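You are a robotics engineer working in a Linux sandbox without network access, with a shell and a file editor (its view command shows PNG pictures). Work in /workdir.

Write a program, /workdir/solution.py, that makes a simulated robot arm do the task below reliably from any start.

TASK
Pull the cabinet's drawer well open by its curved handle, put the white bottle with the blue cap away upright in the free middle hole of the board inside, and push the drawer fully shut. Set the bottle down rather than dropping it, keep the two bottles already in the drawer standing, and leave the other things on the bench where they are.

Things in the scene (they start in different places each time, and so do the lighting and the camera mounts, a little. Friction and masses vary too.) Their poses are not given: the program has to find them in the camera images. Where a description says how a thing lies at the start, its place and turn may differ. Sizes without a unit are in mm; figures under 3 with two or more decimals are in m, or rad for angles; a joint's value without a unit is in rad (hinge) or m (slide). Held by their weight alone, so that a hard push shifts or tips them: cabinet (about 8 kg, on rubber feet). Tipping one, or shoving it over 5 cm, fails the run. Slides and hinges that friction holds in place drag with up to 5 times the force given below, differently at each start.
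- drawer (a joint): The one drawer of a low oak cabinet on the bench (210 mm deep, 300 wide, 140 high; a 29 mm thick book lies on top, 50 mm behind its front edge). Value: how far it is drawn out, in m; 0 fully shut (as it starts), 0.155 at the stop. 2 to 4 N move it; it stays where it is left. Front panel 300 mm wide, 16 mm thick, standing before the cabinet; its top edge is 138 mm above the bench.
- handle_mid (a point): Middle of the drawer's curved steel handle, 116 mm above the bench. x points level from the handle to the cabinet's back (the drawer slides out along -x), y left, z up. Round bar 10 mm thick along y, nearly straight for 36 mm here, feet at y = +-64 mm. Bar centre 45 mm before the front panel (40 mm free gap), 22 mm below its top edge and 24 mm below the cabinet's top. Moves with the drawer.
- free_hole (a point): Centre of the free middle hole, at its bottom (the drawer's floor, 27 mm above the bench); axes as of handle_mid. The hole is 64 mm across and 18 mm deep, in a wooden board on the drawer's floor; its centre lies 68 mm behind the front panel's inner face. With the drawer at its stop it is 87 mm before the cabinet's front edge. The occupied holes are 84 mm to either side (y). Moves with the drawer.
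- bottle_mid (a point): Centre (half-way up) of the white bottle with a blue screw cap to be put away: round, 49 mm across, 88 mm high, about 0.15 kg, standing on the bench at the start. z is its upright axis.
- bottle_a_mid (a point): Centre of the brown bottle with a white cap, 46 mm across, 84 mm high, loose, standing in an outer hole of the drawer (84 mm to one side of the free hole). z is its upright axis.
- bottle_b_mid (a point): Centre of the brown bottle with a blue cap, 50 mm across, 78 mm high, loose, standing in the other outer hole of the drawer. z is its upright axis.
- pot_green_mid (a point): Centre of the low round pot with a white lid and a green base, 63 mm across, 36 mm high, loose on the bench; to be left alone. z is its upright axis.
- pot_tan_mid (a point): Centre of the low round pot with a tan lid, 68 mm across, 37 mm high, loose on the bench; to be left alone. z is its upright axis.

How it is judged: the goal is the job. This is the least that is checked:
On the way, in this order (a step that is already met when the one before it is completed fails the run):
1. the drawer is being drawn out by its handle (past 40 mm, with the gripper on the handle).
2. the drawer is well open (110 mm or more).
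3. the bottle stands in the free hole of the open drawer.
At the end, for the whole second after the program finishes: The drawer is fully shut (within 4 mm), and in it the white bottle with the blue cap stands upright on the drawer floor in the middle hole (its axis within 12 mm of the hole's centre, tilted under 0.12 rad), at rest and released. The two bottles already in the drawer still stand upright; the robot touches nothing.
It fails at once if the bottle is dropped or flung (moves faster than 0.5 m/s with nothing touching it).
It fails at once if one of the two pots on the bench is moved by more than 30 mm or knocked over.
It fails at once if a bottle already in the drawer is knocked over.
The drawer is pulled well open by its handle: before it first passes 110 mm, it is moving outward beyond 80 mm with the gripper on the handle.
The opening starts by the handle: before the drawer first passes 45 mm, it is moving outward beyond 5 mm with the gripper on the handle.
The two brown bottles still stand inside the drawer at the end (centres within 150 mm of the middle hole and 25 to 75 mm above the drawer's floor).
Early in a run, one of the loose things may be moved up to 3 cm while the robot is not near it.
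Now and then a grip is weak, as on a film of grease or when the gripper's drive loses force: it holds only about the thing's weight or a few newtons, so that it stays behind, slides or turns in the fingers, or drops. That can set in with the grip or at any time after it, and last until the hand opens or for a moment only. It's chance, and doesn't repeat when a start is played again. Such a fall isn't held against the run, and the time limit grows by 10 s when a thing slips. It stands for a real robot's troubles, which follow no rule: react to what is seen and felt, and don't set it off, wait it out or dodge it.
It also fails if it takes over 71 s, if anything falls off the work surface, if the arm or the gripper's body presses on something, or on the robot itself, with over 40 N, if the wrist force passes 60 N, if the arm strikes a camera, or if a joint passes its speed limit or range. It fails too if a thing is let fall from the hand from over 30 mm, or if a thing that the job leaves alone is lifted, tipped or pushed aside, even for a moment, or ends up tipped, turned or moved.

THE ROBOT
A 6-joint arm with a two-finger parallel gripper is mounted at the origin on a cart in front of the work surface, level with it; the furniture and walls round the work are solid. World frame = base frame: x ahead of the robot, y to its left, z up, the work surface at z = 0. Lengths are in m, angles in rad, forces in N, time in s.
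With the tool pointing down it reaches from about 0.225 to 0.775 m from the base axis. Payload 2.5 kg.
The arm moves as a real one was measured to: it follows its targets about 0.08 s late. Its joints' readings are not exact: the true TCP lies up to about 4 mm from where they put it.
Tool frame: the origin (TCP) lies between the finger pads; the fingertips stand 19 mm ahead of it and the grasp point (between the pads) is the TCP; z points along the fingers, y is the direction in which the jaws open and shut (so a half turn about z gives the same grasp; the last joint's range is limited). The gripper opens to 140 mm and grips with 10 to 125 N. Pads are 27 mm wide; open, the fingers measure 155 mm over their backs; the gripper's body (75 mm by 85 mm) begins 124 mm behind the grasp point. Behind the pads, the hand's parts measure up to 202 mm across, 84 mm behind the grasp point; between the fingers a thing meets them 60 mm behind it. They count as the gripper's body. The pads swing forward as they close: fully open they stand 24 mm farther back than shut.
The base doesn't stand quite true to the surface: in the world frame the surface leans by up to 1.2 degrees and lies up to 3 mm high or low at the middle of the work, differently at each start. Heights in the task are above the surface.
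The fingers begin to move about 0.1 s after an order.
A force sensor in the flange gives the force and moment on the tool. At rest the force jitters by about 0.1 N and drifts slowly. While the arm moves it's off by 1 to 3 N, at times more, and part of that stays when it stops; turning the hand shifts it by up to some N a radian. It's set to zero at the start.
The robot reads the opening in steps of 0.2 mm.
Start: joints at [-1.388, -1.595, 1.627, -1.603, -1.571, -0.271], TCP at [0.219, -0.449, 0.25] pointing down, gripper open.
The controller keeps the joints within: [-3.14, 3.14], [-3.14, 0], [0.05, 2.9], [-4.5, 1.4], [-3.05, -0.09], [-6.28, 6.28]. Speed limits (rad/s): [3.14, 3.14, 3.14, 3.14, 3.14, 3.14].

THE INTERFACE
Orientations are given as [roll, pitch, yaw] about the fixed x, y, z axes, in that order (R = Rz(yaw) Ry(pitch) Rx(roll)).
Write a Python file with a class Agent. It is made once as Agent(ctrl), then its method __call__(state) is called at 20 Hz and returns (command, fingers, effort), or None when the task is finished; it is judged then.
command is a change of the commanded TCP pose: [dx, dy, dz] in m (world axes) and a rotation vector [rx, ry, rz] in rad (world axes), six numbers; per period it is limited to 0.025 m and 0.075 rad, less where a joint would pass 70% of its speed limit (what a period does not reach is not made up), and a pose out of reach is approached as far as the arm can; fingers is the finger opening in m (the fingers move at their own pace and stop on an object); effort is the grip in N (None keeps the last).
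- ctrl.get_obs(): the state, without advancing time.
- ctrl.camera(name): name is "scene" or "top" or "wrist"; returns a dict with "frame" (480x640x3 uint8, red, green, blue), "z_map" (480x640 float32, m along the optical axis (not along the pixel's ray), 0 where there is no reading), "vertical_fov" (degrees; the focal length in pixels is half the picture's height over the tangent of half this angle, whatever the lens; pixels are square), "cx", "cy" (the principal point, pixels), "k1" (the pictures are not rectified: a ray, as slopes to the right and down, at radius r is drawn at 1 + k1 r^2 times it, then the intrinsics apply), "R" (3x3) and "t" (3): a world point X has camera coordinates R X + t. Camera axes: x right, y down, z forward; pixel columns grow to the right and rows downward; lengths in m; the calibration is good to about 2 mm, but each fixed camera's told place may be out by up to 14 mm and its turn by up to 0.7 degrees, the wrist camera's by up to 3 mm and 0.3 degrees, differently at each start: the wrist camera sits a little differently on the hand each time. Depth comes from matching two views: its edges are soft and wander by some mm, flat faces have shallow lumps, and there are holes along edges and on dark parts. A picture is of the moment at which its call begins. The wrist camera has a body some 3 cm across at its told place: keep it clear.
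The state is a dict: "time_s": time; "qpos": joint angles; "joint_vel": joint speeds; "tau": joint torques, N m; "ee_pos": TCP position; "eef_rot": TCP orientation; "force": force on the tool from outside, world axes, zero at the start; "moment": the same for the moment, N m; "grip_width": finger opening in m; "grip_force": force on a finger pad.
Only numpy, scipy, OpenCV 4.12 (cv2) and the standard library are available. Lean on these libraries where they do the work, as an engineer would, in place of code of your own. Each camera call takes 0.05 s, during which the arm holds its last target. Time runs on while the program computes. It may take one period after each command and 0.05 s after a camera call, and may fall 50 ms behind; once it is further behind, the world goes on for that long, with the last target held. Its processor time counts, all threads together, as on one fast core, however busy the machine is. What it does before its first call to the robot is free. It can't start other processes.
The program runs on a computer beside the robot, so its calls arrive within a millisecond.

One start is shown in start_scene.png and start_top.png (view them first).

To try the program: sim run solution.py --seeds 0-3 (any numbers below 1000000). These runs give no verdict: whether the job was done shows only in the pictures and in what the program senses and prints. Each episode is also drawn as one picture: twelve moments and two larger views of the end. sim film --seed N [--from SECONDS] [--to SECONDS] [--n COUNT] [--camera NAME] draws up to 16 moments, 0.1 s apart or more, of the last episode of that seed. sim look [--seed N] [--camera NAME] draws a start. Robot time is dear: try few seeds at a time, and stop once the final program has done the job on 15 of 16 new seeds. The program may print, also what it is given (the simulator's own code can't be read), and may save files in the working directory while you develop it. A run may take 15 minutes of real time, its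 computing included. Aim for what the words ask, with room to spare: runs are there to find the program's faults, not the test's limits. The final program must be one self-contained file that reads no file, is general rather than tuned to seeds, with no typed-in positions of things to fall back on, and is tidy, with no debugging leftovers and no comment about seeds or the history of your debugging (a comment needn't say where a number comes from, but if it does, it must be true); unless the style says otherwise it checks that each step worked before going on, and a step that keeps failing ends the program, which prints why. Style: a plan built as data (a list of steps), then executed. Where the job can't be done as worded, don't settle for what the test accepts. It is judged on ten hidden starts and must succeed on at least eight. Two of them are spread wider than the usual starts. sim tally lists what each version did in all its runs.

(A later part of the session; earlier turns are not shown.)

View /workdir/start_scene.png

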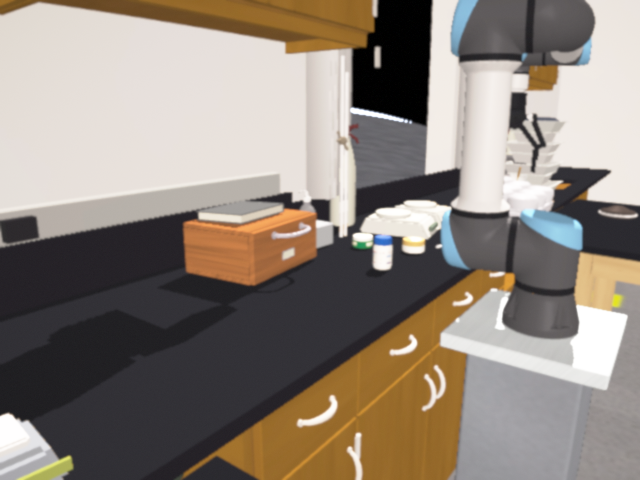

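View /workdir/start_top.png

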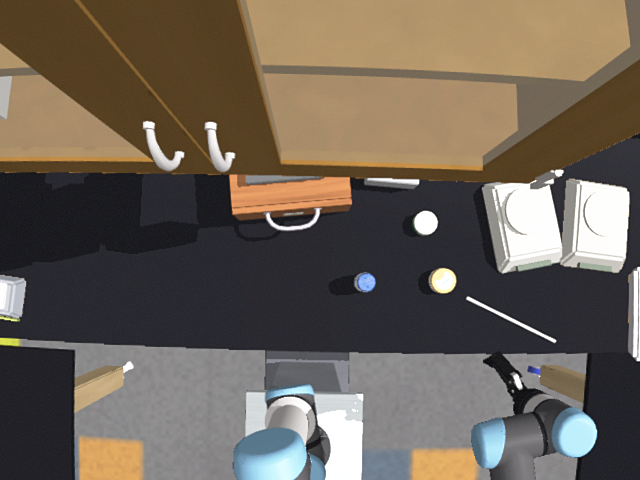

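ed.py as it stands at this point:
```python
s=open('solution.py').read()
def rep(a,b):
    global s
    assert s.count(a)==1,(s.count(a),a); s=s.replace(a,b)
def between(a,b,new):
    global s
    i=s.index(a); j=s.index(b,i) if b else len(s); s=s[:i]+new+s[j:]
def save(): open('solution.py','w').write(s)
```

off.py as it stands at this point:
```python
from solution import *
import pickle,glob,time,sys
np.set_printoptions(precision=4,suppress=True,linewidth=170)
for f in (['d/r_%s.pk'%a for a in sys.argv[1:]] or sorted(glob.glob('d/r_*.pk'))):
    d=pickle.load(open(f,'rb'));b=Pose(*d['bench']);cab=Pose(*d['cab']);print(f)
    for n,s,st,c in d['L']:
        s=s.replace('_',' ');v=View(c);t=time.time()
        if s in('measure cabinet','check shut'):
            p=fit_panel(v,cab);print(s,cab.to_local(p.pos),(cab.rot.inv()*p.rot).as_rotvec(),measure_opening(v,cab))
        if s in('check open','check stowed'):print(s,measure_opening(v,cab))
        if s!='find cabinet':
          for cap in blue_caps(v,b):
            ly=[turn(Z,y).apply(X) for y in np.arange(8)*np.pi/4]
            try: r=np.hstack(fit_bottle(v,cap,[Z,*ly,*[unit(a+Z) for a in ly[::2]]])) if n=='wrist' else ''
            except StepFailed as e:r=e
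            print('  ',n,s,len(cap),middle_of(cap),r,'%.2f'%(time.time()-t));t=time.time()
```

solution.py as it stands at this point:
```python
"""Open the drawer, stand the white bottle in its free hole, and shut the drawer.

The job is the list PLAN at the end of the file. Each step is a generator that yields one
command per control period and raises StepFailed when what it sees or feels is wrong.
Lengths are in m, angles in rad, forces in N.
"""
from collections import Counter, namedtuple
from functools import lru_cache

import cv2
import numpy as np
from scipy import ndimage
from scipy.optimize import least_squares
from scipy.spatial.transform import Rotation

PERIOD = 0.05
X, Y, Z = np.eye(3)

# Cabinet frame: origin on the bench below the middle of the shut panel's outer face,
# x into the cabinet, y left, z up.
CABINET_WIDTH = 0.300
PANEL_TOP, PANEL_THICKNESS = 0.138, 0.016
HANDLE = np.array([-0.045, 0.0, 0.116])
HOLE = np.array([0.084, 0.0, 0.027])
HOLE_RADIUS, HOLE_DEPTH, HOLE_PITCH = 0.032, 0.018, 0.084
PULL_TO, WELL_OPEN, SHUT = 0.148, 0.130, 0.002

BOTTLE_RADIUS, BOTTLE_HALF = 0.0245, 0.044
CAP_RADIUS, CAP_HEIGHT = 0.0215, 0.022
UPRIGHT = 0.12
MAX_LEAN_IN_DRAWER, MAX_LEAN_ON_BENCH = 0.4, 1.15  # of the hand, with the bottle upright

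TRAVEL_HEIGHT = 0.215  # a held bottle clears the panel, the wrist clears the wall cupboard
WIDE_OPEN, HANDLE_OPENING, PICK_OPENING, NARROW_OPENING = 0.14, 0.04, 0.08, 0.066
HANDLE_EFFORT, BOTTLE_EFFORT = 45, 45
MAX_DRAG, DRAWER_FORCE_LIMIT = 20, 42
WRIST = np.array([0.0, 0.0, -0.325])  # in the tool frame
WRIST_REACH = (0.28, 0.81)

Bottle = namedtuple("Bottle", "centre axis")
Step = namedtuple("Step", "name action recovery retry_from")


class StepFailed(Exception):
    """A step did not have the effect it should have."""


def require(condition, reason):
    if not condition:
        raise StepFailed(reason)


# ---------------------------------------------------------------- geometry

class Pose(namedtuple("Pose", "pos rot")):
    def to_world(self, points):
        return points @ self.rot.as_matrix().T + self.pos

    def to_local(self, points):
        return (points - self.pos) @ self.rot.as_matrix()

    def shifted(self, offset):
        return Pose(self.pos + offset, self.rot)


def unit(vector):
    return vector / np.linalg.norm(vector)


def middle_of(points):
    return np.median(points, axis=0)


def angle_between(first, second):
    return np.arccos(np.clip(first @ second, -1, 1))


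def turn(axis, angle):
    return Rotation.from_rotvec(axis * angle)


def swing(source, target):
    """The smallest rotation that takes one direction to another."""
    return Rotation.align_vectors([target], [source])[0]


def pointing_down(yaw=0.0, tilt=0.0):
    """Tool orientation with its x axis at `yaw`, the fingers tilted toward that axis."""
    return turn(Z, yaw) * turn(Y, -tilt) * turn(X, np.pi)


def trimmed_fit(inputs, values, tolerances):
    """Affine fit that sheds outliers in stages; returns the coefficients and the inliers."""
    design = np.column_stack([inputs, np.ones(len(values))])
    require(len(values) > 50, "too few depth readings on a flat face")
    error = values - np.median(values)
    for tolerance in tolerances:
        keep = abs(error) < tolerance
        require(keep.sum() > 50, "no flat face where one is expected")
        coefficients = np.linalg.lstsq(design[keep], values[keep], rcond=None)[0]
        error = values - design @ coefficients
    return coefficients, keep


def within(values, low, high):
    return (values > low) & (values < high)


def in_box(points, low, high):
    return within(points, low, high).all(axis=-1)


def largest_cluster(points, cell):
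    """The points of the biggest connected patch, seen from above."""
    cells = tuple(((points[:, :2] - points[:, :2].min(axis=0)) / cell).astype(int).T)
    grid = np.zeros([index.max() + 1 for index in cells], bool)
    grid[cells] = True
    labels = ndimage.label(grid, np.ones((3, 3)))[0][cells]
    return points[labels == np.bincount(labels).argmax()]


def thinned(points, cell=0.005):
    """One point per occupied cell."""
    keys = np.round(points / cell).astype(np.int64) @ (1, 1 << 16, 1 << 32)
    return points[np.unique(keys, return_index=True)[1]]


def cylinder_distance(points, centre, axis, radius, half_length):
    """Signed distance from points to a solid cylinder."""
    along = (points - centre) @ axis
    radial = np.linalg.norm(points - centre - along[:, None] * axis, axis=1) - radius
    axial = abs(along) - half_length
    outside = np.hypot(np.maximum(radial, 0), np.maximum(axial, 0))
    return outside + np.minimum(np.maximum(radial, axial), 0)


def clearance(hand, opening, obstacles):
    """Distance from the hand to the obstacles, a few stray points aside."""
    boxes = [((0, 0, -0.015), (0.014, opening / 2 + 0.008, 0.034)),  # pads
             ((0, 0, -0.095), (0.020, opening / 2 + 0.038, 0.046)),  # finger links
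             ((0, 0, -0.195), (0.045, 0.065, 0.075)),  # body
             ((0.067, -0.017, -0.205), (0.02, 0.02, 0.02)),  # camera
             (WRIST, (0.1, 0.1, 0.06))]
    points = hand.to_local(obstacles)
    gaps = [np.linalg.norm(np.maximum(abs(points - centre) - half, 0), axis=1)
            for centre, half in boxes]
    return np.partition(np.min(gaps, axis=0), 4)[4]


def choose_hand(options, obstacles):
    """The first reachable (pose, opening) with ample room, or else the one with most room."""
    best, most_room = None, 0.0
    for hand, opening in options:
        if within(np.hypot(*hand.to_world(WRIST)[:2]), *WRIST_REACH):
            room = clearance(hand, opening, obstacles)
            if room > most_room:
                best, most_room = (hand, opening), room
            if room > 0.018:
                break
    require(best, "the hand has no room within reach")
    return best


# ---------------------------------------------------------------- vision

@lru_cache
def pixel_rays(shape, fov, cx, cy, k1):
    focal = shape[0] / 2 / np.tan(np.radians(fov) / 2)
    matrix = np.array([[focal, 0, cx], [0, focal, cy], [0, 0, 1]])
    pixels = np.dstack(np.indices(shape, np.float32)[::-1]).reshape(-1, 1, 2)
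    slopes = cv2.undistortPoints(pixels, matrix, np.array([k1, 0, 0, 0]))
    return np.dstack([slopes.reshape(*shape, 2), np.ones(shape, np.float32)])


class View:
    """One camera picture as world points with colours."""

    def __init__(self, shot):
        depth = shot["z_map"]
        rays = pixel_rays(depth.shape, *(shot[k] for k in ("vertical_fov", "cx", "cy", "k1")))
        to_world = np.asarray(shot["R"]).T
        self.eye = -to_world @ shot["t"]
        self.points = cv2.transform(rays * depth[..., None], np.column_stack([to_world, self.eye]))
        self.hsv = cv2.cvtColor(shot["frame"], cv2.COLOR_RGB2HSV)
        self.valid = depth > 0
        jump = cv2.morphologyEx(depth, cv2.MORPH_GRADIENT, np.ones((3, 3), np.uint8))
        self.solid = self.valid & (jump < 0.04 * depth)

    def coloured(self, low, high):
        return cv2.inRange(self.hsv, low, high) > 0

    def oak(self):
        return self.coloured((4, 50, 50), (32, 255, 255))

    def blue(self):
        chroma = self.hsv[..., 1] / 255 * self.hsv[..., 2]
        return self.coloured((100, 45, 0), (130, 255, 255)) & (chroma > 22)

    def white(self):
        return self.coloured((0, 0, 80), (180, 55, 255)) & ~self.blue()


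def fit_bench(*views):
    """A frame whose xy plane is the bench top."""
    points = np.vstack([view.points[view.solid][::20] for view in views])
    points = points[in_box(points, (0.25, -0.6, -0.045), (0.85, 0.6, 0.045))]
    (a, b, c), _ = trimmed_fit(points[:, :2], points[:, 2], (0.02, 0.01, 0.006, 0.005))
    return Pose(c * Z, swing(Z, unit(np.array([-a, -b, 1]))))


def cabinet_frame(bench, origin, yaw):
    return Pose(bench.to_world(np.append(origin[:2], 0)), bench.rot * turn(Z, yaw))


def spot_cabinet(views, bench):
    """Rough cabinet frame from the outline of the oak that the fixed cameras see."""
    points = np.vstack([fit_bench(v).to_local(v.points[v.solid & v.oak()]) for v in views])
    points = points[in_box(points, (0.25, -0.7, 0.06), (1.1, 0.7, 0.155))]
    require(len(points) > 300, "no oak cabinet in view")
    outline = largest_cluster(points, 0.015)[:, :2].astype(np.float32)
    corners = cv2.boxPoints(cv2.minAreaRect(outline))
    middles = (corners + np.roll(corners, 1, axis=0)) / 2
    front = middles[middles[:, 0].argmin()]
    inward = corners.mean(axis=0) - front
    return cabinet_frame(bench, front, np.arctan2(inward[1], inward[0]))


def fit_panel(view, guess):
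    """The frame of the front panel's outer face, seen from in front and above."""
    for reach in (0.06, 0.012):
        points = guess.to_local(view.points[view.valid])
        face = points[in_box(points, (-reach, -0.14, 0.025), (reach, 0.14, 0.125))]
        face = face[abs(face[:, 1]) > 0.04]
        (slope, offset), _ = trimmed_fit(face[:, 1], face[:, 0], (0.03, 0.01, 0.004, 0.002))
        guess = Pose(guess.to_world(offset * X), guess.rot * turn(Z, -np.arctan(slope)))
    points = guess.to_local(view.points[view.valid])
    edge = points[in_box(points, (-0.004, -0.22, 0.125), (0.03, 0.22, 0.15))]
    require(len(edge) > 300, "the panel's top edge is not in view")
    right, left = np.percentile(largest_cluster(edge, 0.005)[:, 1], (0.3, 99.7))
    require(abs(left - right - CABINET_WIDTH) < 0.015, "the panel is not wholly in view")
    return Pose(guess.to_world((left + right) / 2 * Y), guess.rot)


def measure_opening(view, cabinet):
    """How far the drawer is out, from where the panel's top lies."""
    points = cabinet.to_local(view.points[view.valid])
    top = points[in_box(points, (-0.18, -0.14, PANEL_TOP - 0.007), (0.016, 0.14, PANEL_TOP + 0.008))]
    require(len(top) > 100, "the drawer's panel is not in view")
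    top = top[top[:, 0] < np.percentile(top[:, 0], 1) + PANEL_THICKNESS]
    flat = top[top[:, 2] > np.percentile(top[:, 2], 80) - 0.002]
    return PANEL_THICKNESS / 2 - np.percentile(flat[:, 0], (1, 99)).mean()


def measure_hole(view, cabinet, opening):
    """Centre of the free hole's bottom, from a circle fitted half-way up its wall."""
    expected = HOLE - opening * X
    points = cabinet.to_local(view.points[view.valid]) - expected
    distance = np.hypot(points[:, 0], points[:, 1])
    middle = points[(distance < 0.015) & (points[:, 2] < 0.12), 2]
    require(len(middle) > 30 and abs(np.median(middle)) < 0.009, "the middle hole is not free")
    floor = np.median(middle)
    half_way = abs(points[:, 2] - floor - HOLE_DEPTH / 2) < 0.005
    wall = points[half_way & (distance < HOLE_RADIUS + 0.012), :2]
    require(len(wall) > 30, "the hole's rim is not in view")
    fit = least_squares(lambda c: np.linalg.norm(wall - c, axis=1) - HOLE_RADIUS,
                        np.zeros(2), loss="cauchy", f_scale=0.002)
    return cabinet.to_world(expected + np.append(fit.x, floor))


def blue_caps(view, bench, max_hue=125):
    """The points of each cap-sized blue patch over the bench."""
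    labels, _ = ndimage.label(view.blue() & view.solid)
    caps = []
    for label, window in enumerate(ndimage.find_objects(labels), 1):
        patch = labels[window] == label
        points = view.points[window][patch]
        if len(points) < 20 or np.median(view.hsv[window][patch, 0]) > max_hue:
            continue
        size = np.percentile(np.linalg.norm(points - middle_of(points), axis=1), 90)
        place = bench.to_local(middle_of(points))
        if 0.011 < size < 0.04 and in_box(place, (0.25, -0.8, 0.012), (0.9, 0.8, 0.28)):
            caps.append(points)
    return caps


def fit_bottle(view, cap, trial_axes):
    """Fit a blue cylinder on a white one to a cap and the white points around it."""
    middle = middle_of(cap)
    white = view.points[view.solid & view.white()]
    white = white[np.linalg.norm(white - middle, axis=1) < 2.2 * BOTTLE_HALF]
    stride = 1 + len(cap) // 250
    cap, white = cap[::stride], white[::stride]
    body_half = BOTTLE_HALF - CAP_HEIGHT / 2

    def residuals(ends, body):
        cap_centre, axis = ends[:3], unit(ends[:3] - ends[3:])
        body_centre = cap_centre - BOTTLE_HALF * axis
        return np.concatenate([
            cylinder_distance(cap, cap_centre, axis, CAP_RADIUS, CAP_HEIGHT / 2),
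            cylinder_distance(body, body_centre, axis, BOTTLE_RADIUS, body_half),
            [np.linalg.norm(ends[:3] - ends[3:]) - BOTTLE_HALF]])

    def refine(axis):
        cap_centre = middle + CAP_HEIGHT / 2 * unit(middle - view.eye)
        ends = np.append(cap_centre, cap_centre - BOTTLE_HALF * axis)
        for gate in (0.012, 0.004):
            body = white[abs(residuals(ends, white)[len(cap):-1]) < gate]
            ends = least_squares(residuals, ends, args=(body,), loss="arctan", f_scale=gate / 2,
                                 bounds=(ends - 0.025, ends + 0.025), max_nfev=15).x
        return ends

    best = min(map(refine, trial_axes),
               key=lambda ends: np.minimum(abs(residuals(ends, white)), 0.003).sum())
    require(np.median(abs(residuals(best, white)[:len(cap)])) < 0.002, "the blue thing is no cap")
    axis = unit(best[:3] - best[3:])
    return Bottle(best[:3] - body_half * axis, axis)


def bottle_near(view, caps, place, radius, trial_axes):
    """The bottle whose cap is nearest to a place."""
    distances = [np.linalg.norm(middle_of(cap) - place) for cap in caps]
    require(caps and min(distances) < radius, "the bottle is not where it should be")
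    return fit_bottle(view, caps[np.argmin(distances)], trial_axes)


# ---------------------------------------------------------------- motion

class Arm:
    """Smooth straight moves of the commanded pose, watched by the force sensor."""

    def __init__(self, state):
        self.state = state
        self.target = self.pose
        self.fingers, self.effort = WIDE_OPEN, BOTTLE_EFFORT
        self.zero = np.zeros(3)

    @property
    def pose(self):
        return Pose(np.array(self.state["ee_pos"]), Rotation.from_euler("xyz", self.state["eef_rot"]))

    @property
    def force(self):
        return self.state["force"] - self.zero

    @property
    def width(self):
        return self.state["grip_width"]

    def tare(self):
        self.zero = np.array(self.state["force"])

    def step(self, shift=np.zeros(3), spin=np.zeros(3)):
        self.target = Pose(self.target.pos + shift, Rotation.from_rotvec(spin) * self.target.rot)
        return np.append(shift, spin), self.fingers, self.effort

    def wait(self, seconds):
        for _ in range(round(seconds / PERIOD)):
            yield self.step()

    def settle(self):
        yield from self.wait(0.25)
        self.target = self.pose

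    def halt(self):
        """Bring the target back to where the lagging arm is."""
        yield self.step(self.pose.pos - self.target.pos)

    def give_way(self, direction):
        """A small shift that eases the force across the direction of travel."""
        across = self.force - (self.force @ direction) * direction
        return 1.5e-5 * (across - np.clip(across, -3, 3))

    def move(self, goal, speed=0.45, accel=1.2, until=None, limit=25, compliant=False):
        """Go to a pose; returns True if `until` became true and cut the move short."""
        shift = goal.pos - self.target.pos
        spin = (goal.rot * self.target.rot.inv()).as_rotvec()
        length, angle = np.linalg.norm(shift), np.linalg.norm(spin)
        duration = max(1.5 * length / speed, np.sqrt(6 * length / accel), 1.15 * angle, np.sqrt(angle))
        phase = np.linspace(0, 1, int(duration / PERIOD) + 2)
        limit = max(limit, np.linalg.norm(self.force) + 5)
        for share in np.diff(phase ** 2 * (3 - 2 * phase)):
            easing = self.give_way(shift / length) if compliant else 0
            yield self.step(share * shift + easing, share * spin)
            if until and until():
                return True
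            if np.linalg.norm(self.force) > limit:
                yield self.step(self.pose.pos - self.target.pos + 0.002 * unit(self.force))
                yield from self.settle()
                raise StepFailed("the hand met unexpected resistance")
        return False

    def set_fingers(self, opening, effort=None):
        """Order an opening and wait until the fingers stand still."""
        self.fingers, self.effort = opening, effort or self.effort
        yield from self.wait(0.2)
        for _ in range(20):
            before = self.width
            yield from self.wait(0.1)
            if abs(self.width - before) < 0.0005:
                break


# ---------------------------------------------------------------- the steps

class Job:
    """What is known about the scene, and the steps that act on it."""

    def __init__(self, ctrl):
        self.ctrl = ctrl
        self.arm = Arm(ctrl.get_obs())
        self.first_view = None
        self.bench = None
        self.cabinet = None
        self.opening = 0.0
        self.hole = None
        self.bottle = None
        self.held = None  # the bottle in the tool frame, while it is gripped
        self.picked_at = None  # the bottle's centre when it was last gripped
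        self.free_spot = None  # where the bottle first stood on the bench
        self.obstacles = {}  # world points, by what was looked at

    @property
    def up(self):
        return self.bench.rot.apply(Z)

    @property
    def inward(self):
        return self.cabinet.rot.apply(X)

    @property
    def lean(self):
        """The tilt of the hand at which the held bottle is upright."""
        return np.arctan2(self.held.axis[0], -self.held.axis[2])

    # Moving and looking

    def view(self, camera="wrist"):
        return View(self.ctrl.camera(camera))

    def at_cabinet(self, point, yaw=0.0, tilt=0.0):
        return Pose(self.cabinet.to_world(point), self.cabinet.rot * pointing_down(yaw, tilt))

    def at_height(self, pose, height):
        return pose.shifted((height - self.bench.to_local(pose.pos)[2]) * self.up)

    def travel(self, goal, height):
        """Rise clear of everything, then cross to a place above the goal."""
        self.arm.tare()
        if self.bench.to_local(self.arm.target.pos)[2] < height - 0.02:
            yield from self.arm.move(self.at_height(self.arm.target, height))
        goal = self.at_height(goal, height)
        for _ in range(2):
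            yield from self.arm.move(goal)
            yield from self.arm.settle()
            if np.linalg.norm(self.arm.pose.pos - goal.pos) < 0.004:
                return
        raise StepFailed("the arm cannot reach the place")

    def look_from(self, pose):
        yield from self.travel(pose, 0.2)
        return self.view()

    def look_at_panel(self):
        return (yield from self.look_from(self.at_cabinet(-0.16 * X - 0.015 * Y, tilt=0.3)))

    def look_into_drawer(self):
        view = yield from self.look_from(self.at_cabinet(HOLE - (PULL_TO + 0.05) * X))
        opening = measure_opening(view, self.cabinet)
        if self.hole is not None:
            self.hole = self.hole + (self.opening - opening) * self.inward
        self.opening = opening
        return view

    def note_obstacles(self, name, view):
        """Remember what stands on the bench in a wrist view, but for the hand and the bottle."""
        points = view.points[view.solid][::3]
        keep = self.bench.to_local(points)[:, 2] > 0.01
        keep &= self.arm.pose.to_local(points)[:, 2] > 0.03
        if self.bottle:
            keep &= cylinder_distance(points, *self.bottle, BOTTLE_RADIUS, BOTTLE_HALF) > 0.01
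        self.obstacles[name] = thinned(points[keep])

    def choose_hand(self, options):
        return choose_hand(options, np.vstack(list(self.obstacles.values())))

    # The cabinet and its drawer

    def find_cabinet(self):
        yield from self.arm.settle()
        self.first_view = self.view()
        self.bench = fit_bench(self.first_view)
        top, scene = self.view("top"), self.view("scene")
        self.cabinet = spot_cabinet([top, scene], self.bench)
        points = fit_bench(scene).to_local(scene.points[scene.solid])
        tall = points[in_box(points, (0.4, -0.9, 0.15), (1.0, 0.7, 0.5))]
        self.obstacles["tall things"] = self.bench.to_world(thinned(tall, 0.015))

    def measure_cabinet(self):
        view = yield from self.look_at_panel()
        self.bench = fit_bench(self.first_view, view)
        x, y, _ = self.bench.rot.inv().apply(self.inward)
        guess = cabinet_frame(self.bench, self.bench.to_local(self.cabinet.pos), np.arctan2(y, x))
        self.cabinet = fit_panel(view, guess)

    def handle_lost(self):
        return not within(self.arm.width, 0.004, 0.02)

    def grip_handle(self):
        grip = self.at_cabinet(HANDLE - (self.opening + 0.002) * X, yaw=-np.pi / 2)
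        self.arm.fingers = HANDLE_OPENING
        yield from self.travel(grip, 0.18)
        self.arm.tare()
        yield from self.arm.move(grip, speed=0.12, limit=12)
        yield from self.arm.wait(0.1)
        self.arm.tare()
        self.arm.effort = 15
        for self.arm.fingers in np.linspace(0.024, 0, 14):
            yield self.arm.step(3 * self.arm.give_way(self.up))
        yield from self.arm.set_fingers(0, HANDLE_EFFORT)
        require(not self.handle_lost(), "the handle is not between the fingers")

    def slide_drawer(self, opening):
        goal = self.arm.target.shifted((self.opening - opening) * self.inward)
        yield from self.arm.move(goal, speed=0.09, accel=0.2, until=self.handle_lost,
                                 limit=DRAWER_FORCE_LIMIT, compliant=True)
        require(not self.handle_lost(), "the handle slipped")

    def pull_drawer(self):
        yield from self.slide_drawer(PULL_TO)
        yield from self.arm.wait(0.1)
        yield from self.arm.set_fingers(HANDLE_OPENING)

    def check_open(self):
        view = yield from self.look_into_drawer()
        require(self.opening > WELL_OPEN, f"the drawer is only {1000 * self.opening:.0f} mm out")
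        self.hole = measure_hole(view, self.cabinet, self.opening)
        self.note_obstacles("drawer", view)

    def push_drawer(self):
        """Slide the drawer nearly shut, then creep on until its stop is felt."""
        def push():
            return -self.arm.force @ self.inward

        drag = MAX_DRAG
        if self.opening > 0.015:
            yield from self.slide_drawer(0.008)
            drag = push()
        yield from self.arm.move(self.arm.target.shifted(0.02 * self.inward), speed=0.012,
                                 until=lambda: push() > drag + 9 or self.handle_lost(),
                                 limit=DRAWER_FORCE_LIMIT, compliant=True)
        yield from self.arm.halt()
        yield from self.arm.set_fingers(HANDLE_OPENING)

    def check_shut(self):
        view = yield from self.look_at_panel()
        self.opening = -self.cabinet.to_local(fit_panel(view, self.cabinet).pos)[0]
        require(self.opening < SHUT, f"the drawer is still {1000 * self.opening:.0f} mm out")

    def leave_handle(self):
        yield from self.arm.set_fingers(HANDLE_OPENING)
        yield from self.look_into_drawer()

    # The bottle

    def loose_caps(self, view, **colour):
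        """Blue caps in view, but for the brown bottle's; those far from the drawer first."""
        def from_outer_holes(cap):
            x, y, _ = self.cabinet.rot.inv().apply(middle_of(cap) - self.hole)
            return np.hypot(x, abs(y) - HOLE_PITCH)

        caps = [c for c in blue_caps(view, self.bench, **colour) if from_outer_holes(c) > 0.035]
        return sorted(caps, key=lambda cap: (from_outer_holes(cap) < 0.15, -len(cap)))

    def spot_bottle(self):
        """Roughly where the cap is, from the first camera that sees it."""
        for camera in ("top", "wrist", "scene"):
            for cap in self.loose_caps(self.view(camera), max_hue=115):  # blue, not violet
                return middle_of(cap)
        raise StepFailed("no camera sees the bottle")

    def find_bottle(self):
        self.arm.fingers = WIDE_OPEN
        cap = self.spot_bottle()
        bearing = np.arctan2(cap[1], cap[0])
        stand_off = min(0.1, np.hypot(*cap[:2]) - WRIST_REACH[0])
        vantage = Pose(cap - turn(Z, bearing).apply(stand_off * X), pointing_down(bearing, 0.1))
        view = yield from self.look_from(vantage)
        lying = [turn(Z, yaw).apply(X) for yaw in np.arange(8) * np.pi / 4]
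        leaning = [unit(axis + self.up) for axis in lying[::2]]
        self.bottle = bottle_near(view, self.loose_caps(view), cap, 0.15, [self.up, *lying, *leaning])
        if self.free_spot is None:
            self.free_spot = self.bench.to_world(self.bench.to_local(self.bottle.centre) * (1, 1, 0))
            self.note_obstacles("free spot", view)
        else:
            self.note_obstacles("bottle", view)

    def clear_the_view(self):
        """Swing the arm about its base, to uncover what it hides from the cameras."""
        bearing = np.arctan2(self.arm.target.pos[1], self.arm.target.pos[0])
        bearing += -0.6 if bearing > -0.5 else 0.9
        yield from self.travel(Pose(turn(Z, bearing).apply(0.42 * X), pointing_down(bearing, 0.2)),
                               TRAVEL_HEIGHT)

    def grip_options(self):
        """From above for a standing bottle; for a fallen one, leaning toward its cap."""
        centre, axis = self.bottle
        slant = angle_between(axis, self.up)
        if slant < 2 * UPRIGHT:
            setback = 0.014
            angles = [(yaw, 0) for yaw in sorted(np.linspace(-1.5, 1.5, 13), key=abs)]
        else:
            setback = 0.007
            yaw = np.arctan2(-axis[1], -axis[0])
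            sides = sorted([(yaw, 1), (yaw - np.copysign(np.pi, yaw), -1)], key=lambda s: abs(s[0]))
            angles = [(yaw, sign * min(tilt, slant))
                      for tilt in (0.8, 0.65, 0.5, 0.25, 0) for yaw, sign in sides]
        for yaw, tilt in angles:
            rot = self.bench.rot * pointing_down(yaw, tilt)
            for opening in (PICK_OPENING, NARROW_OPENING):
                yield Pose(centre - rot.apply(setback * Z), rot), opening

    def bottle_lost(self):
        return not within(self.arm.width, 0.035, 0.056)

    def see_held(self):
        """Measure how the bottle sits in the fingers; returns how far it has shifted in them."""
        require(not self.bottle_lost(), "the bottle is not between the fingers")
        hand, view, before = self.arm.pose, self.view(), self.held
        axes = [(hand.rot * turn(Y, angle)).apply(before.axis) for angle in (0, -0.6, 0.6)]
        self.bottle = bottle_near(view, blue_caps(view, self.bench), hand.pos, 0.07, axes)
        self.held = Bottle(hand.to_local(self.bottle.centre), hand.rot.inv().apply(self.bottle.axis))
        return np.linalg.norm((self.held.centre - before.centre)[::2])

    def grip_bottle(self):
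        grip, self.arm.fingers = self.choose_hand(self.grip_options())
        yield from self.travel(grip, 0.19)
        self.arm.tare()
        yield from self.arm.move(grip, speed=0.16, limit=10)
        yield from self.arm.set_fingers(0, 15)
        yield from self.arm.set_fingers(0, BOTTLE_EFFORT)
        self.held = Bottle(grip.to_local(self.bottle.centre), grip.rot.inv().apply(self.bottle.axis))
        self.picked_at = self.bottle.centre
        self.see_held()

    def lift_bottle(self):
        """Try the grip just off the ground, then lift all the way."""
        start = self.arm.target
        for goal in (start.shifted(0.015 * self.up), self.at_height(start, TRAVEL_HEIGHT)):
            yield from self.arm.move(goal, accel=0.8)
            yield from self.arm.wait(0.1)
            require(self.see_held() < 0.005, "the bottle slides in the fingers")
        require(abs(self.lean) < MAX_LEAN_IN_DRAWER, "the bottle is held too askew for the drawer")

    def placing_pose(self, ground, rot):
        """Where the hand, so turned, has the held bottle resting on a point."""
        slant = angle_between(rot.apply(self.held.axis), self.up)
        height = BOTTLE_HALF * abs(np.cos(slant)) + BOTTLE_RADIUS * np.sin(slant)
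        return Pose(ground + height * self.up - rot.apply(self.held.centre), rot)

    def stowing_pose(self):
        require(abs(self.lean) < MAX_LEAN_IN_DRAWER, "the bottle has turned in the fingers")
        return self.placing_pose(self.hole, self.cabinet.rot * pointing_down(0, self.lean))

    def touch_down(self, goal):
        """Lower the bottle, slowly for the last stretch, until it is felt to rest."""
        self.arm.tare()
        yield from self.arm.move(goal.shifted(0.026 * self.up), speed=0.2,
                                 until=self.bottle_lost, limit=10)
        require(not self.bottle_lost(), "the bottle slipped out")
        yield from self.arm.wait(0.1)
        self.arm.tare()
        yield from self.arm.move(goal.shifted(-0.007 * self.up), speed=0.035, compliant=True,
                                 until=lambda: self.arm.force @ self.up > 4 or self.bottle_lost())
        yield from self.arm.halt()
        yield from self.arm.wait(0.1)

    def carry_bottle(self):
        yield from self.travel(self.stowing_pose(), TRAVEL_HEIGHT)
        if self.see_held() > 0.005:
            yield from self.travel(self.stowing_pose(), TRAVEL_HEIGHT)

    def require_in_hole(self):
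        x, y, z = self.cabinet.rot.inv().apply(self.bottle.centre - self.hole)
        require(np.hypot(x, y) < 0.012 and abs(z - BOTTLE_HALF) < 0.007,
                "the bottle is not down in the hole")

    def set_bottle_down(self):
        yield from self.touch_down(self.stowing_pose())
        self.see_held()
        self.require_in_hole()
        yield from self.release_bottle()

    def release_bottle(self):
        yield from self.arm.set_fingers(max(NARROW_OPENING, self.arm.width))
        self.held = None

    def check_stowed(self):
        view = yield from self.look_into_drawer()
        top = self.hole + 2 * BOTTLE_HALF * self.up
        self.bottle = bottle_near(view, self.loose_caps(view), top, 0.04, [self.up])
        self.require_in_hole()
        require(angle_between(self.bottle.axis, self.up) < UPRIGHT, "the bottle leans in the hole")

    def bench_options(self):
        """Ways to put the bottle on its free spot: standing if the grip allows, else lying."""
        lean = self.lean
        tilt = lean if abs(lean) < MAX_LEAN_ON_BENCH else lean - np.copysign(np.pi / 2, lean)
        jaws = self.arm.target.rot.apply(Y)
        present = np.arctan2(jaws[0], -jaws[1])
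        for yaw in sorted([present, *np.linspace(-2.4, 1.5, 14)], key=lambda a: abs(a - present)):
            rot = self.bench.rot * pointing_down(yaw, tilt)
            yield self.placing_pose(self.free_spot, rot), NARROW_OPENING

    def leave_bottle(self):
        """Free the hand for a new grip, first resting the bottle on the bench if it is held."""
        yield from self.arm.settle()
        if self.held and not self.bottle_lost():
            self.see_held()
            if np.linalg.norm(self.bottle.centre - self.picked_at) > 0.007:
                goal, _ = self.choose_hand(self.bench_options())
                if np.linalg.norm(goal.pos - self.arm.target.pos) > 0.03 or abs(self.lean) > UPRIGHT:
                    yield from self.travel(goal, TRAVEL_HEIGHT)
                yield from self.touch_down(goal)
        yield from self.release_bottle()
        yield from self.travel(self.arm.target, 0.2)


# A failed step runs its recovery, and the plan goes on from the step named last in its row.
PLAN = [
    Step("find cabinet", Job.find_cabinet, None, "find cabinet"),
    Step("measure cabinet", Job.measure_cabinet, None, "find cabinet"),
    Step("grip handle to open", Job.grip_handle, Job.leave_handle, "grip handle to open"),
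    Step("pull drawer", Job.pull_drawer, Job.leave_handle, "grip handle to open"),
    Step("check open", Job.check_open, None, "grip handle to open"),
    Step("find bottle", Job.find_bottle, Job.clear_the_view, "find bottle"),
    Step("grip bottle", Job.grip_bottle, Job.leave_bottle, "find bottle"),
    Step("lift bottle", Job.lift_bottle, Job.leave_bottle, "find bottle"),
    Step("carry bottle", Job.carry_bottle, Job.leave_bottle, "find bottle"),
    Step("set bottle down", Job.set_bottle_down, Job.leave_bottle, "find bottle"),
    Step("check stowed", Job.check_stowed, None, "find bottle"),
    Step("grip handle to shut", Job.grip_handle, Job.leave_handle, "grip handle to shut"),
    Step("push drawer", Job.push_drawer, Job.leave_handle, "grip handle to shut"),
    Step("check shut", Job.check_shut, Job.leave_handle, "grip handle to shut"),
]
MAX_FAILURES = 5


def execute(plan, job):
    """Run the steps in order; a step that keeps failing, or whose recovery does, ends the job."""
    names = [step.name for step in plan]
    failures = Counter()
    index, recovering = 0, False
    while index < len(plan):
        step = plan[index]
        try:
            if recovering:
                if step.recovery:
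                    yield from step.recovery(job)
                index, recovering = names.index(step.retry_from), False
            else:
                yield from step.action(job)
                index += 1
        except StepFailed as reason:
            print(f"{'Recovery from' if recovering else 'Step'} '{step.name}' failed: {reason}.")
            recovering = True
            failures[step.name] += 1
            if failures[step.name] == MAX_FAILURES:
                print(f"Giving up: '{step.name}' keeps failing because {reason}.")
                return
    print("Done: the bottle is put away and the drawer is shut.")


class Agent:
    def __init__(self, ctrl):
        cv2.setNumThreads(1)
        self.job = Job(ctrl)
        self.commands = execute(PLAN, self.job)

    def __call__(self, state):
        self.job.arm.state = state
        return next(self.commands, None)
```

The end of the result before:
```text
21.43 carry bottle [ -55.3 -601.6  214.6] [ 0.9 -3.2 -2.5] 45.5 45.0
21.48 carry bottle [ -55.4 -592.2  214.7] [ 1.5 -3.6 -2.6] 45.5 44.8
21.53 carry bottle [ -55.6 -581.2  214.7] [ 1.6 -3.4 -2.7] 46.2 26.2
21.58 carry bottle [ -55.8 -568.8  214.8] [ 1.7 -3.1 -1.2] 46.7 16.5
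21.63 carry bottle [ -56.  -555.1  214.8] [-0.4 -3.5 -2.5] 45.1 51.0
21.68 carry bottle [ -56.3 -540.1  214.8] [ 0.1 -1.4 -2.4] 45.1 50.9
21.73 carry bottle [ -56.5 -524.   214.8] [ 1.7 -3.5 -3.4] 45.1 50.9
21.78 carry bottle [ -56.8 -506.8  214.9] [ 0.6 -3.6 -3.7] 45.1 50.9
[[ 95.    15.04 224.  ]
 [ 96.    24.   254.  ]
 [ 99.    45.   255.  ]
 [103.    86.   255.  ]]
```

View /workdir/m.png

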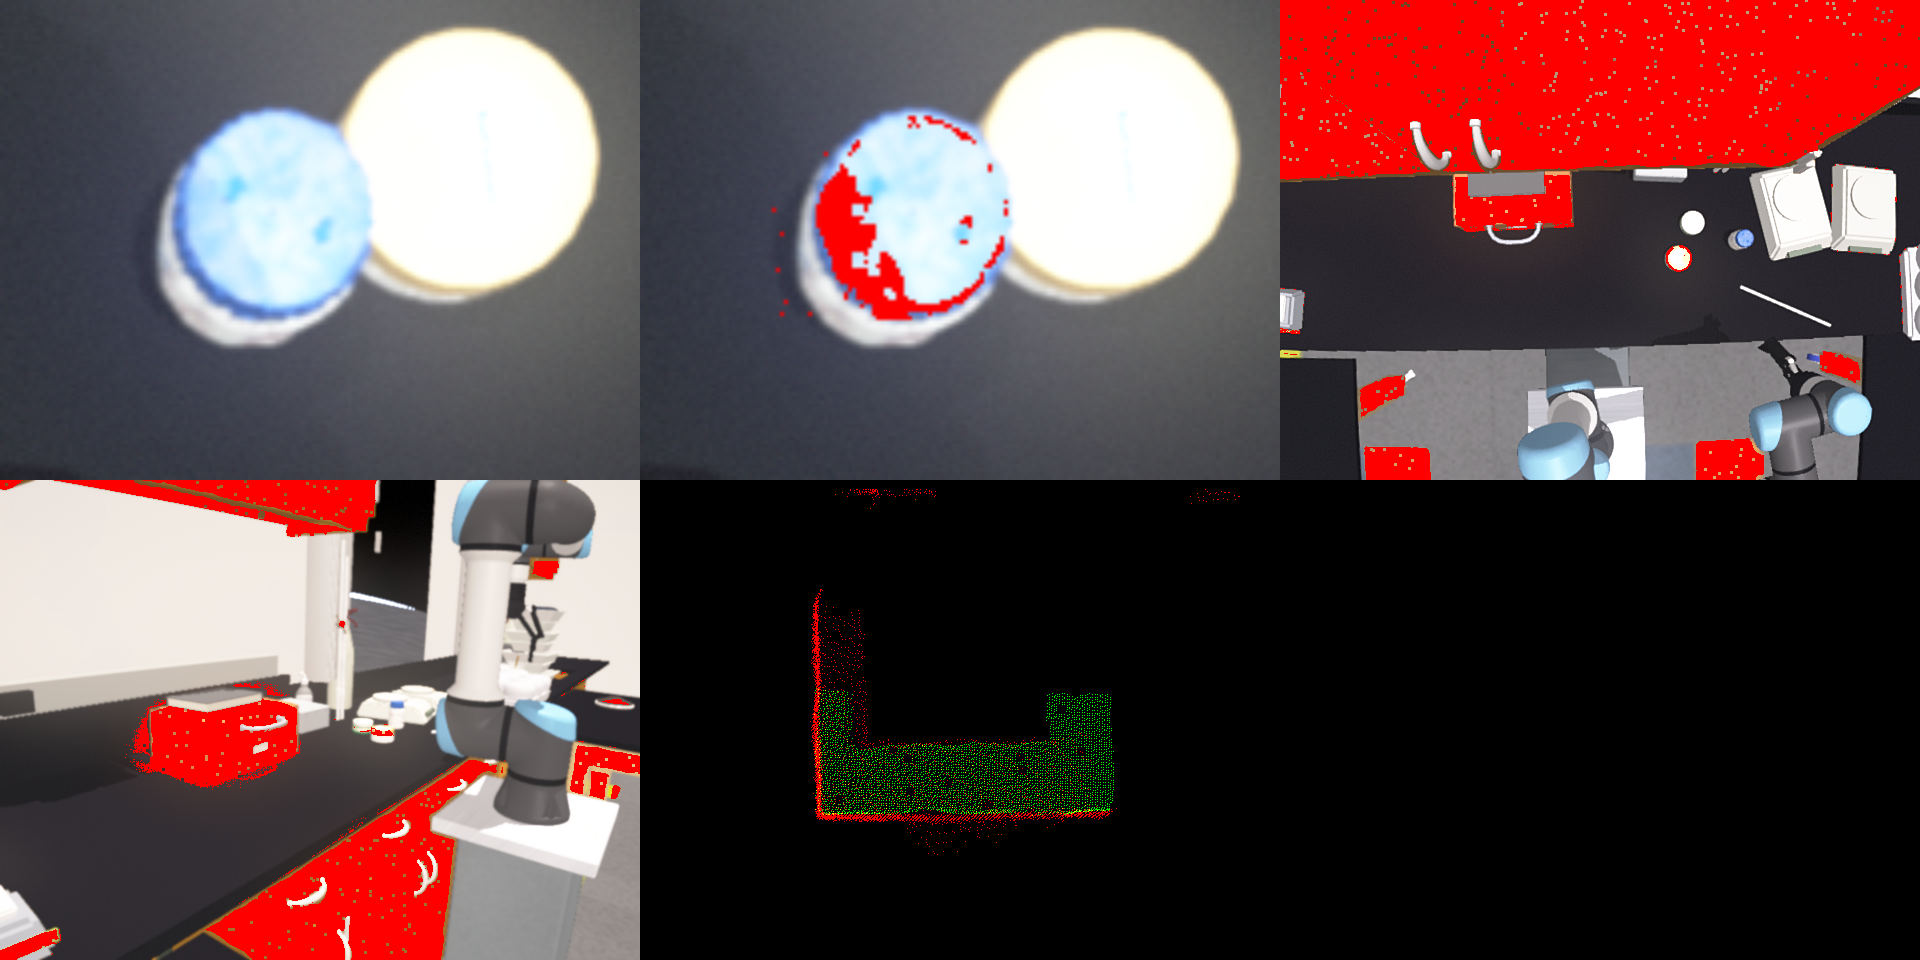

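```bash
cd /workdir; cat > e3.py <<'E'
from ed import *
between("    def blue(self):","def fit_bench",'''    @cached_property
    def blue(self):
        """Blue pixels, with the burnt-out highlights that they enclose."""
        blue = self.coloured((88, 80, 60), (130, 255, 255))
        blue |= self.coloured((88, 45, 115), (130, 255, 255))
        enclosed = blue.astype(np.uint8)
        for outline in cv2.findContours(enclosed, cv2.RETR_EXTERNAL, cv2.CHAIN_APPROX_SIMPLE)[0]:
            cv2.fillConvexPoly(enclosed, cv2.convexHull(outline), 1)
        return blue | ((enclosed > 0) & self.coloured((0, 0, 245), (180, 55, 255)))

    @cached_property
    def white(self):
        return self.coloured((0, 0, 80), (180, 55, 255)) & ~self.blue


''')
rep("    def oak(self):","    @cached_property\n    def oak(self):")
rep("import lru_cache","import cached_property, lru_cache")
rep("view.blue() & view.solid)","view.blue & view.solid & (bench.to_local(view.points)[..., 2] > 0.008))")
rep("view.white()","view.white")
between("def spot_cabinet","def fit_panel",'''def spot_cabinet(views, bench):
    """Rough cabinet frame from the oak that the fixed cameras see."""
    points = np.vstack([fit_bench(v).to_local(v.points[v.solid & v.oak]) for v in views])
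    points = points[in_box(points, (0.25, -0.7, 0.025), (1.1, 0.7, 0.155))]
    points = points[abs(points[:, 2] - HANDLE[2]) > 0.015]
    require(len(points) > 300, "no oak cabinet in view")
    points = largest_cluster(points, 0.008)

    def squareness(yaw):
        """Greatest when the upright faces line up with the axes."""
        cells = (turn(Z, -yaw).apply(points)[:, :2] // 0.005).astype(int)
        return sum((np.bincount(column - column.min()) ** 2).sum() for column in cells.T)

    yaw = max(np.linspace(-0.75, 0.75, 76), key=squareness)
    x, y, _ = turn(Z, -yaw).apply(points).T
    front = np.percentile(x, 3)
    middle = np.percentile(y[x < front + 0.05], (1, 99)).mean()
    return cabinet_frame(bench, turn(Z, yaw).apply((front, middle, 0)), yaw)


''')
rep('''# ---------------------------------------------------------------- motion
''','''def free_spot(view, bench, near):
    """A patch of bare bench at a handy reach, close to a place, and the free radius around it."""
    cell, corner = 0.01, np.array([0.0, -0.8, 0.0])
    points = bench.to_local(view.points[view.solid]) - corner
    edges = [np.arange(0, 0.9, cell), np.arange(0, 1.6, cell)]
    bare = np.histogram2d(*points[abs(points[:, 2]) < 0.008, :2].T, edges)[0] > 0
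    raised = (points[:, 2] > 0.008) | (view.white[view.solid] & (points[:, 2] > 0.004))
    taken = np.histogram2d(*points[raised & (points[:, 2] < 0.17), :2].T, edges)[0] > 10
    room = cell * ndimage.distance_transform_edt(ndimage.binary_closing(bare) & ~taken)
    cells = np.argwhere(room >= 0)
    spots = bench.to_world(np.pad((cells + 0.5) * cell, ((0, 0), (0, 1))) + corner)
    room = room.ravel() * within(np.hypot(spots[:, 0], spots[:, 1]), 0.42, 0.66)
    best = np.argmax(np.minimum(room, 0.07) - 0.05 * np.linalg.norm(spots - near, axis=1))
    return spots[best], room[best]


# ---------------------------------------------------------------- motion
''')
rep('''        self.picked_at = None  # the bottle's centre when it was last gripped
        self.free_spot = None  # where the bottle first stood on the bench
        self.obstacles = {}  # world points, by what was looked at
''','''        self.picked_at = None  # the bottle's centre when it was last gripped
        self.free_spot = None  # bare bench on which to rest the bottle for a new grip
        self.panel_vantage = None
        self.obstacles = None  # world points
''')
between("    def note_obstacles","    # The cabinet and its drawer",'''    def note_obstacles(self, view):
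        """Remember what stands on the bench in a wrist view, but for the hand and the bottle."""
        points = view.points[view.solid][::3]
        keep = self.bench.to_local(points)[:, 2] > 0.01
        keep &= self.arm.pose.to_local(points)[:, 2] > 0.03
        points = thinned(np.vstack([self.obstacles, points[keep]]))
        if self.bottle:
            gap = cylinder_distance(points, *self.bottle, BOTTLE_RADIUS, BOTTLE_HALF)
            points = points[gap > 0.01]
        self.obstacles = points

''')
rep('self.obstacles["tall things"]','self.obstacles')
rep('self.note_obstacles("drawer", view)','self.note_obstacles(view)')
rep("self.choose_hand(self.grip_options())","choose_hand(self.grip_options(), self.obstacles)")
between("        lying = [turn","    def clear_the_view",'''        axes = [self.up]
        if self.picked_at is not None:
            lying = [turn(Z, yaw).apply(X) for yaw in np.arange(8) * np.pi / 4]
            axes += lying + [unit(axis + self.up) for axis in lying[::2]]
        self.bottle = bottle_near(view, self.loose_caps(view), cap, 0.15, axes)
        self.note_obstacles(view)
        spot, room = free_spot(view, self.bench, self.bottle.centre)
        if room > 2 * BOTTLE_RADIUS:
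            self.free_spot = spot

''')
between("    def look_at_panel","    def look_into_drawer","")
rep('''        view = yield from self.look_at_panel()
        self.bench''','''        self.panel_vantage = self.at_cabinet(-0.15 * X - 0.015 * Y, tilt=0.3)
        view = yield from self.look_from(self.panel_vantage)
        self.bench''')
rep("self.look_at_panel()","self.look_from(self.panel_vantage)")
rep("0.130, 0.002","0.130, 0.0025")
rep('''    def give_way(self''','''    def brake(self):
        """Slow down gently along the present path."""
        shift, spin = self.last_step
        for share in np.linspace(1, 0, 7)[1:]:
            yield self.step(share * shift, share * spin)
        yield from self.settle()

    def give_way(self''')
rep("        return np.append(shift, spin)","        self.last_step = shift, spin\n        return np.append(shift, spin)")
rep("        self.zero = np.zeros(3)\n","        self.zero = np.zeros(3)\n        self.last_step = np.zeros((2, 3))\n")
between("    def carry_bottle","    def require_in_hole",'''    def carry_above(self, placing_pose):
        """Bring the bottle over a place, stopping to aim anew whenever it shifts in the fingers."""
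        for _ in range(3):
            height = TRAVEL_HEIGHT + np.clip(self.held.centre[2] - 0.02, 0, 0.015)
            if self.bench.to_local(self.arm.target.pos)[2] < height - 0.008:
                yield from self.arm.move(self.at_height(self.arm.target, height), accel=0.8)
            self.arm.tare()
            narrower = self.arm.width - 0.003
            cut_short = yield from self.arm.move(self.at_height(placing_pose(), height),
                                                 until=lambda: self.arm.width < narrower)
            yield from self.arm.brake() if cut_short else self.arm.settle()
            if self.see_held() < 0.008 and not cut_short:
                return
        raise StepFailed("the bottle keeps sliding")

    def carry_bottle(self):
        yield from self.carry_above(self.stowing_pose)

''')
rep("speed=0.2,\n","speed=0.14,\n"); rep("speed=0.16, limit","speed=0.14, limit")
between("    def bench_options","class Agent",'''    def resting_pose(self):
        """The bottle on the free spot: standing if the grip allows it, else lying."""
        require(self.free_spot is not None, "no bare bench is known to rest the bottle on")
        lean = self.lean
        tilt = lean if abs(lean) < MAX_LEAN_ON_BENCH else lean - np.copysign(np.pi / 2, lean)
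        jaws = self.arm.target.rot.apply(Y)
        present = np.arctan2(jaws[0], -jaws[1])
        yaws = sorted([present, *np.linspace(-2.7, 2.1, 17)], key=lambda yaw: abs(yaw - present))
        turns = (self.bench.rot * pointing_down(yaw, tilt) for yaw in yaws)
        options = ((self.placing_pose(self.free_spot, rot), NARROW_OPENING) for rot in turns)
        return choose_hand(options, self.obstacles)[0]

    def leave_bottle(self):
        """Free the hand for a new grip, first putting the bottle down if it is still held."""
        yield from self.arm.settle()
        if self.held and not self.bottle_lost():
            self.see_held()
            way_back = self.picked_at - self.bottle.centre
            if np.linalg.norm(way_back) > 0.03:
                yield from self.carry_above(self.resting_pose)
                yield from self.touch_down(self.resting_pose())
            else:
                yield from self.touch_down(self.arm.target.shifted(way_back))
        yield from self.release_bottle()
        yield from self.travel(self.arm.target, 0.2)


# ---------------------------------------------------------------- the plan

# When an action fails, its recovery is run and the plan goes on from the step `retry_from`.
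PLAN = [
    Step("find cabinet", Job.find_cabinet, None, "find cabinet"),
    Step("measure cabinet", Job.measure_cabinet, None, "find cabinet"),
    Step("grip handle to open", Job.grip_handle, Job.leave_handle, "grip handle to open"),
    Step("pull drawer", Job.pull_drawer, Job.leave_handle, "grip handle to open"),
    Step("check open", Job.check_open, None, "grip handle to open"),
    Step("find bottle", Job.find_bottle, Job.clear_the_view, "find bottle", tries=4),
    Step("grip bottle", Job.grip_bottle, Job.leave_bottle, "find bottle"),
    Step("lift bottle", Job.lift_bottle, Job.leave_bottle, "find bottle", tries=5),
    Step("carry bottle", Job.carry_bottle, Job.leave_bottle, "find bottle"),
    Step("set bottle down", Job.set_bottle_down, Job.leave_bottle, "find bottle"),
    Step("check stowed", Job.check_stowed, None, "find bottle"),
    Step("grip handle to shut", Job.grip_handle, Job.leave_handle, "grip handle to shut"),
    Step("push drawer", Job.push_drawer, Job.leave_handle, "grip handle to shut"),
    Step("check shut", Job.check_shut, Job.leave_handle, "grip handle to shut"),
]


def attempt(label, action, job, tries=1):
    """Run an action; returns whether it worked, and prints why not."""
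    for _ in range(tries):
        try:
            yield from action(job)
            return True
        except StepFailed as reason:
            print(f"{label} failed: {reason}.")
    return False


def execute(plan, job):
    """Run the steps in order; a step that keeps failing, or whose recovery does, ends the job."""
    names = [step.name for step in plan]
    failures = Counter()
    index = 0
    while index < len(plan):
        step = plan[index]
        if (yield from attempt(f"Step '{step.name}'", step.action, job)):
            index += 1
            continue
        failures[step.name] += 1
        recovered = not step.recovery or (yield from attempt("Recovery", step.recovery, job, 2))
        if not recovered or failures[step.name] == step.tries:
            print(f"Giving up at step '{step.name}' for the reasons above.")
            return
        index = names.index(step.retry_from)
    print("Done: the bottle is put away and the drawer is shut.")


''')
rep('"name action recovery retry_from")','"name action recovery retry_from tries", defaults=[3])')
rep('''        yield from self.arm.move(goal.shifted(0.026 * self.up), speed=0.14,
''','''        hover = min(0.026, (self.arm.target.pos - goal.pos) @ self.up)
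        yield from self.arm.move(goal.shifted(hover * self.up), speed=0.14,
''')
save()
E
python3 e3.py; cat >> off.py <<'E'
    vs=[View(d['L'][i][3]) for i in(1,2)];p=spot_cabinet(vs,b);print('coarse',cab.to_local(p.pos),(cab.rot.inv()*p.rot).as_rotvec())
E
sed -i "s/if s!='find cabinet':/if s in('find bottle','check stowed'):/; s/^            print('  ',n,s,len(cap)/            if n=='wrist' and s=='find bottle':print('   spot',free_spot(v,b,middle_of(cap)))\n&/" off.py; python3 off.py | grep -v "^meas\|^check"
```

```text
d/r_000898.pk
   top find bottle 232 [0.5676 0.1818 0.1105]  0.01
   top find bottle 223 [ 0.5013 -0.2953  0.0872]  0.00
   spot (array([ 0.395 , -0.295 ,  0.0002]), np.float64(0.07))
   wrist find bottle 1723 [ 0.4852 -0.308   0.0875] [ 0.4846 -0.3092  0.0436  0.0266 -0.0122  0.9996] 0.27
coarse [-0.0149  0.0113 -0.    ] [-0.     0.     0.002]
d/r_010837.pk
   top find bottle 36 [0.5725 0.1134 0.0836]  0.01
   top find bottle 24 [0.5622 0.1812 0.0809]  0.00
   top find bottle 190 [0.4997 0.0703 0.0989]  0.00
   top find bottle 231 [ 0.4817 -0.4653  0.0728]  0.00
   spot (array([ 0.6149, -0.225 , -0.003 ]), np.float64(0.07211102550927978))
   wrist find bottle 1620 [ 0.4835 -0.4812  0.0875] [ 0.4857 -0.482   0.0437  0.0082 -0.0061  0.9999] 0.25
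   wrist check stowed 730 [0.506  0.0586 0.1058] the blue thing is no cap 0.29
   wrist check stowed 2178 [0.4935 0.1415 0.115 ] [0.4918 0.1399 0.071  0.0234 0.0087 0.9997] 0.22
coarse [ 0.0024  0.0155 -0.    ] [-0.     -0.     -0.0084]
d/r_015550.pk
   top find bottle 32 [0.665  0.1346 0.035 ]  0.01
   top find bottle 178 [ 0.5076 -0.3973  0.0679]  0.00
   spot (array([ 0.625 , -0.205 , -0.0052]), np.float64(0.07))
   wrist find bottle 1646 [ 0.5082 -0.4023  0.0796] [ 0.5117 -0.4031  0.0358 -0.0046 -0.0168  0.9998] 0.25
   spot (array([ 0.475, -0.145, -0.004]), np.float64(0.07071067811865475))
   wrist find bottle 43 [ 0.5189 -0.2342  0.0325] [ 0.5141 -0.2458  0.0104  0.0241  0.0129  0.9996] 0.28
   wrist check stowed 1973 [0.6259 0.2394 0.1074] [ 0.6268  0.2411  0.1296 -0.0119  0.0066 -0.9999] 0.25
   wrist check stowed 2071 [0.6192 0.157  0.1161] [ 0.6184  0.1574  0.0722 -0.0017  0.0021  1.    ] 0.25
coarse [-0.0002  0.0117  0.    ] [-0.      0.      0.0127]
d/r_027028.pk
Traceback (most recent call last):
  File "/workdir/off.py", line 9, in <module>
    p=fit_panel(v,cab);print(s,cab.to_local(p.pos),(cab.rot.inv()*p.rot).as_rotvec(),measure_opening(v,cab))
  File "/workdir/solution.py", line 255, in fit_panel
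    require(abs(left - right - CABINET_WIDTH) < 0.015, "the panel is not wholly in view")
    ~~~~~~~^^^^^^^^^^^^^^^^^^^^^^^^^^^^^^^^^^^^^^^^^^^^^^^^^^^^^^^^^^^^^^^^^^^^^^^^^^^^^^
  File "/workdir/solution.py", line 50, in require
    raise StepFailed(reason)
solution.StepFailed: the panel is not wholly in view
```

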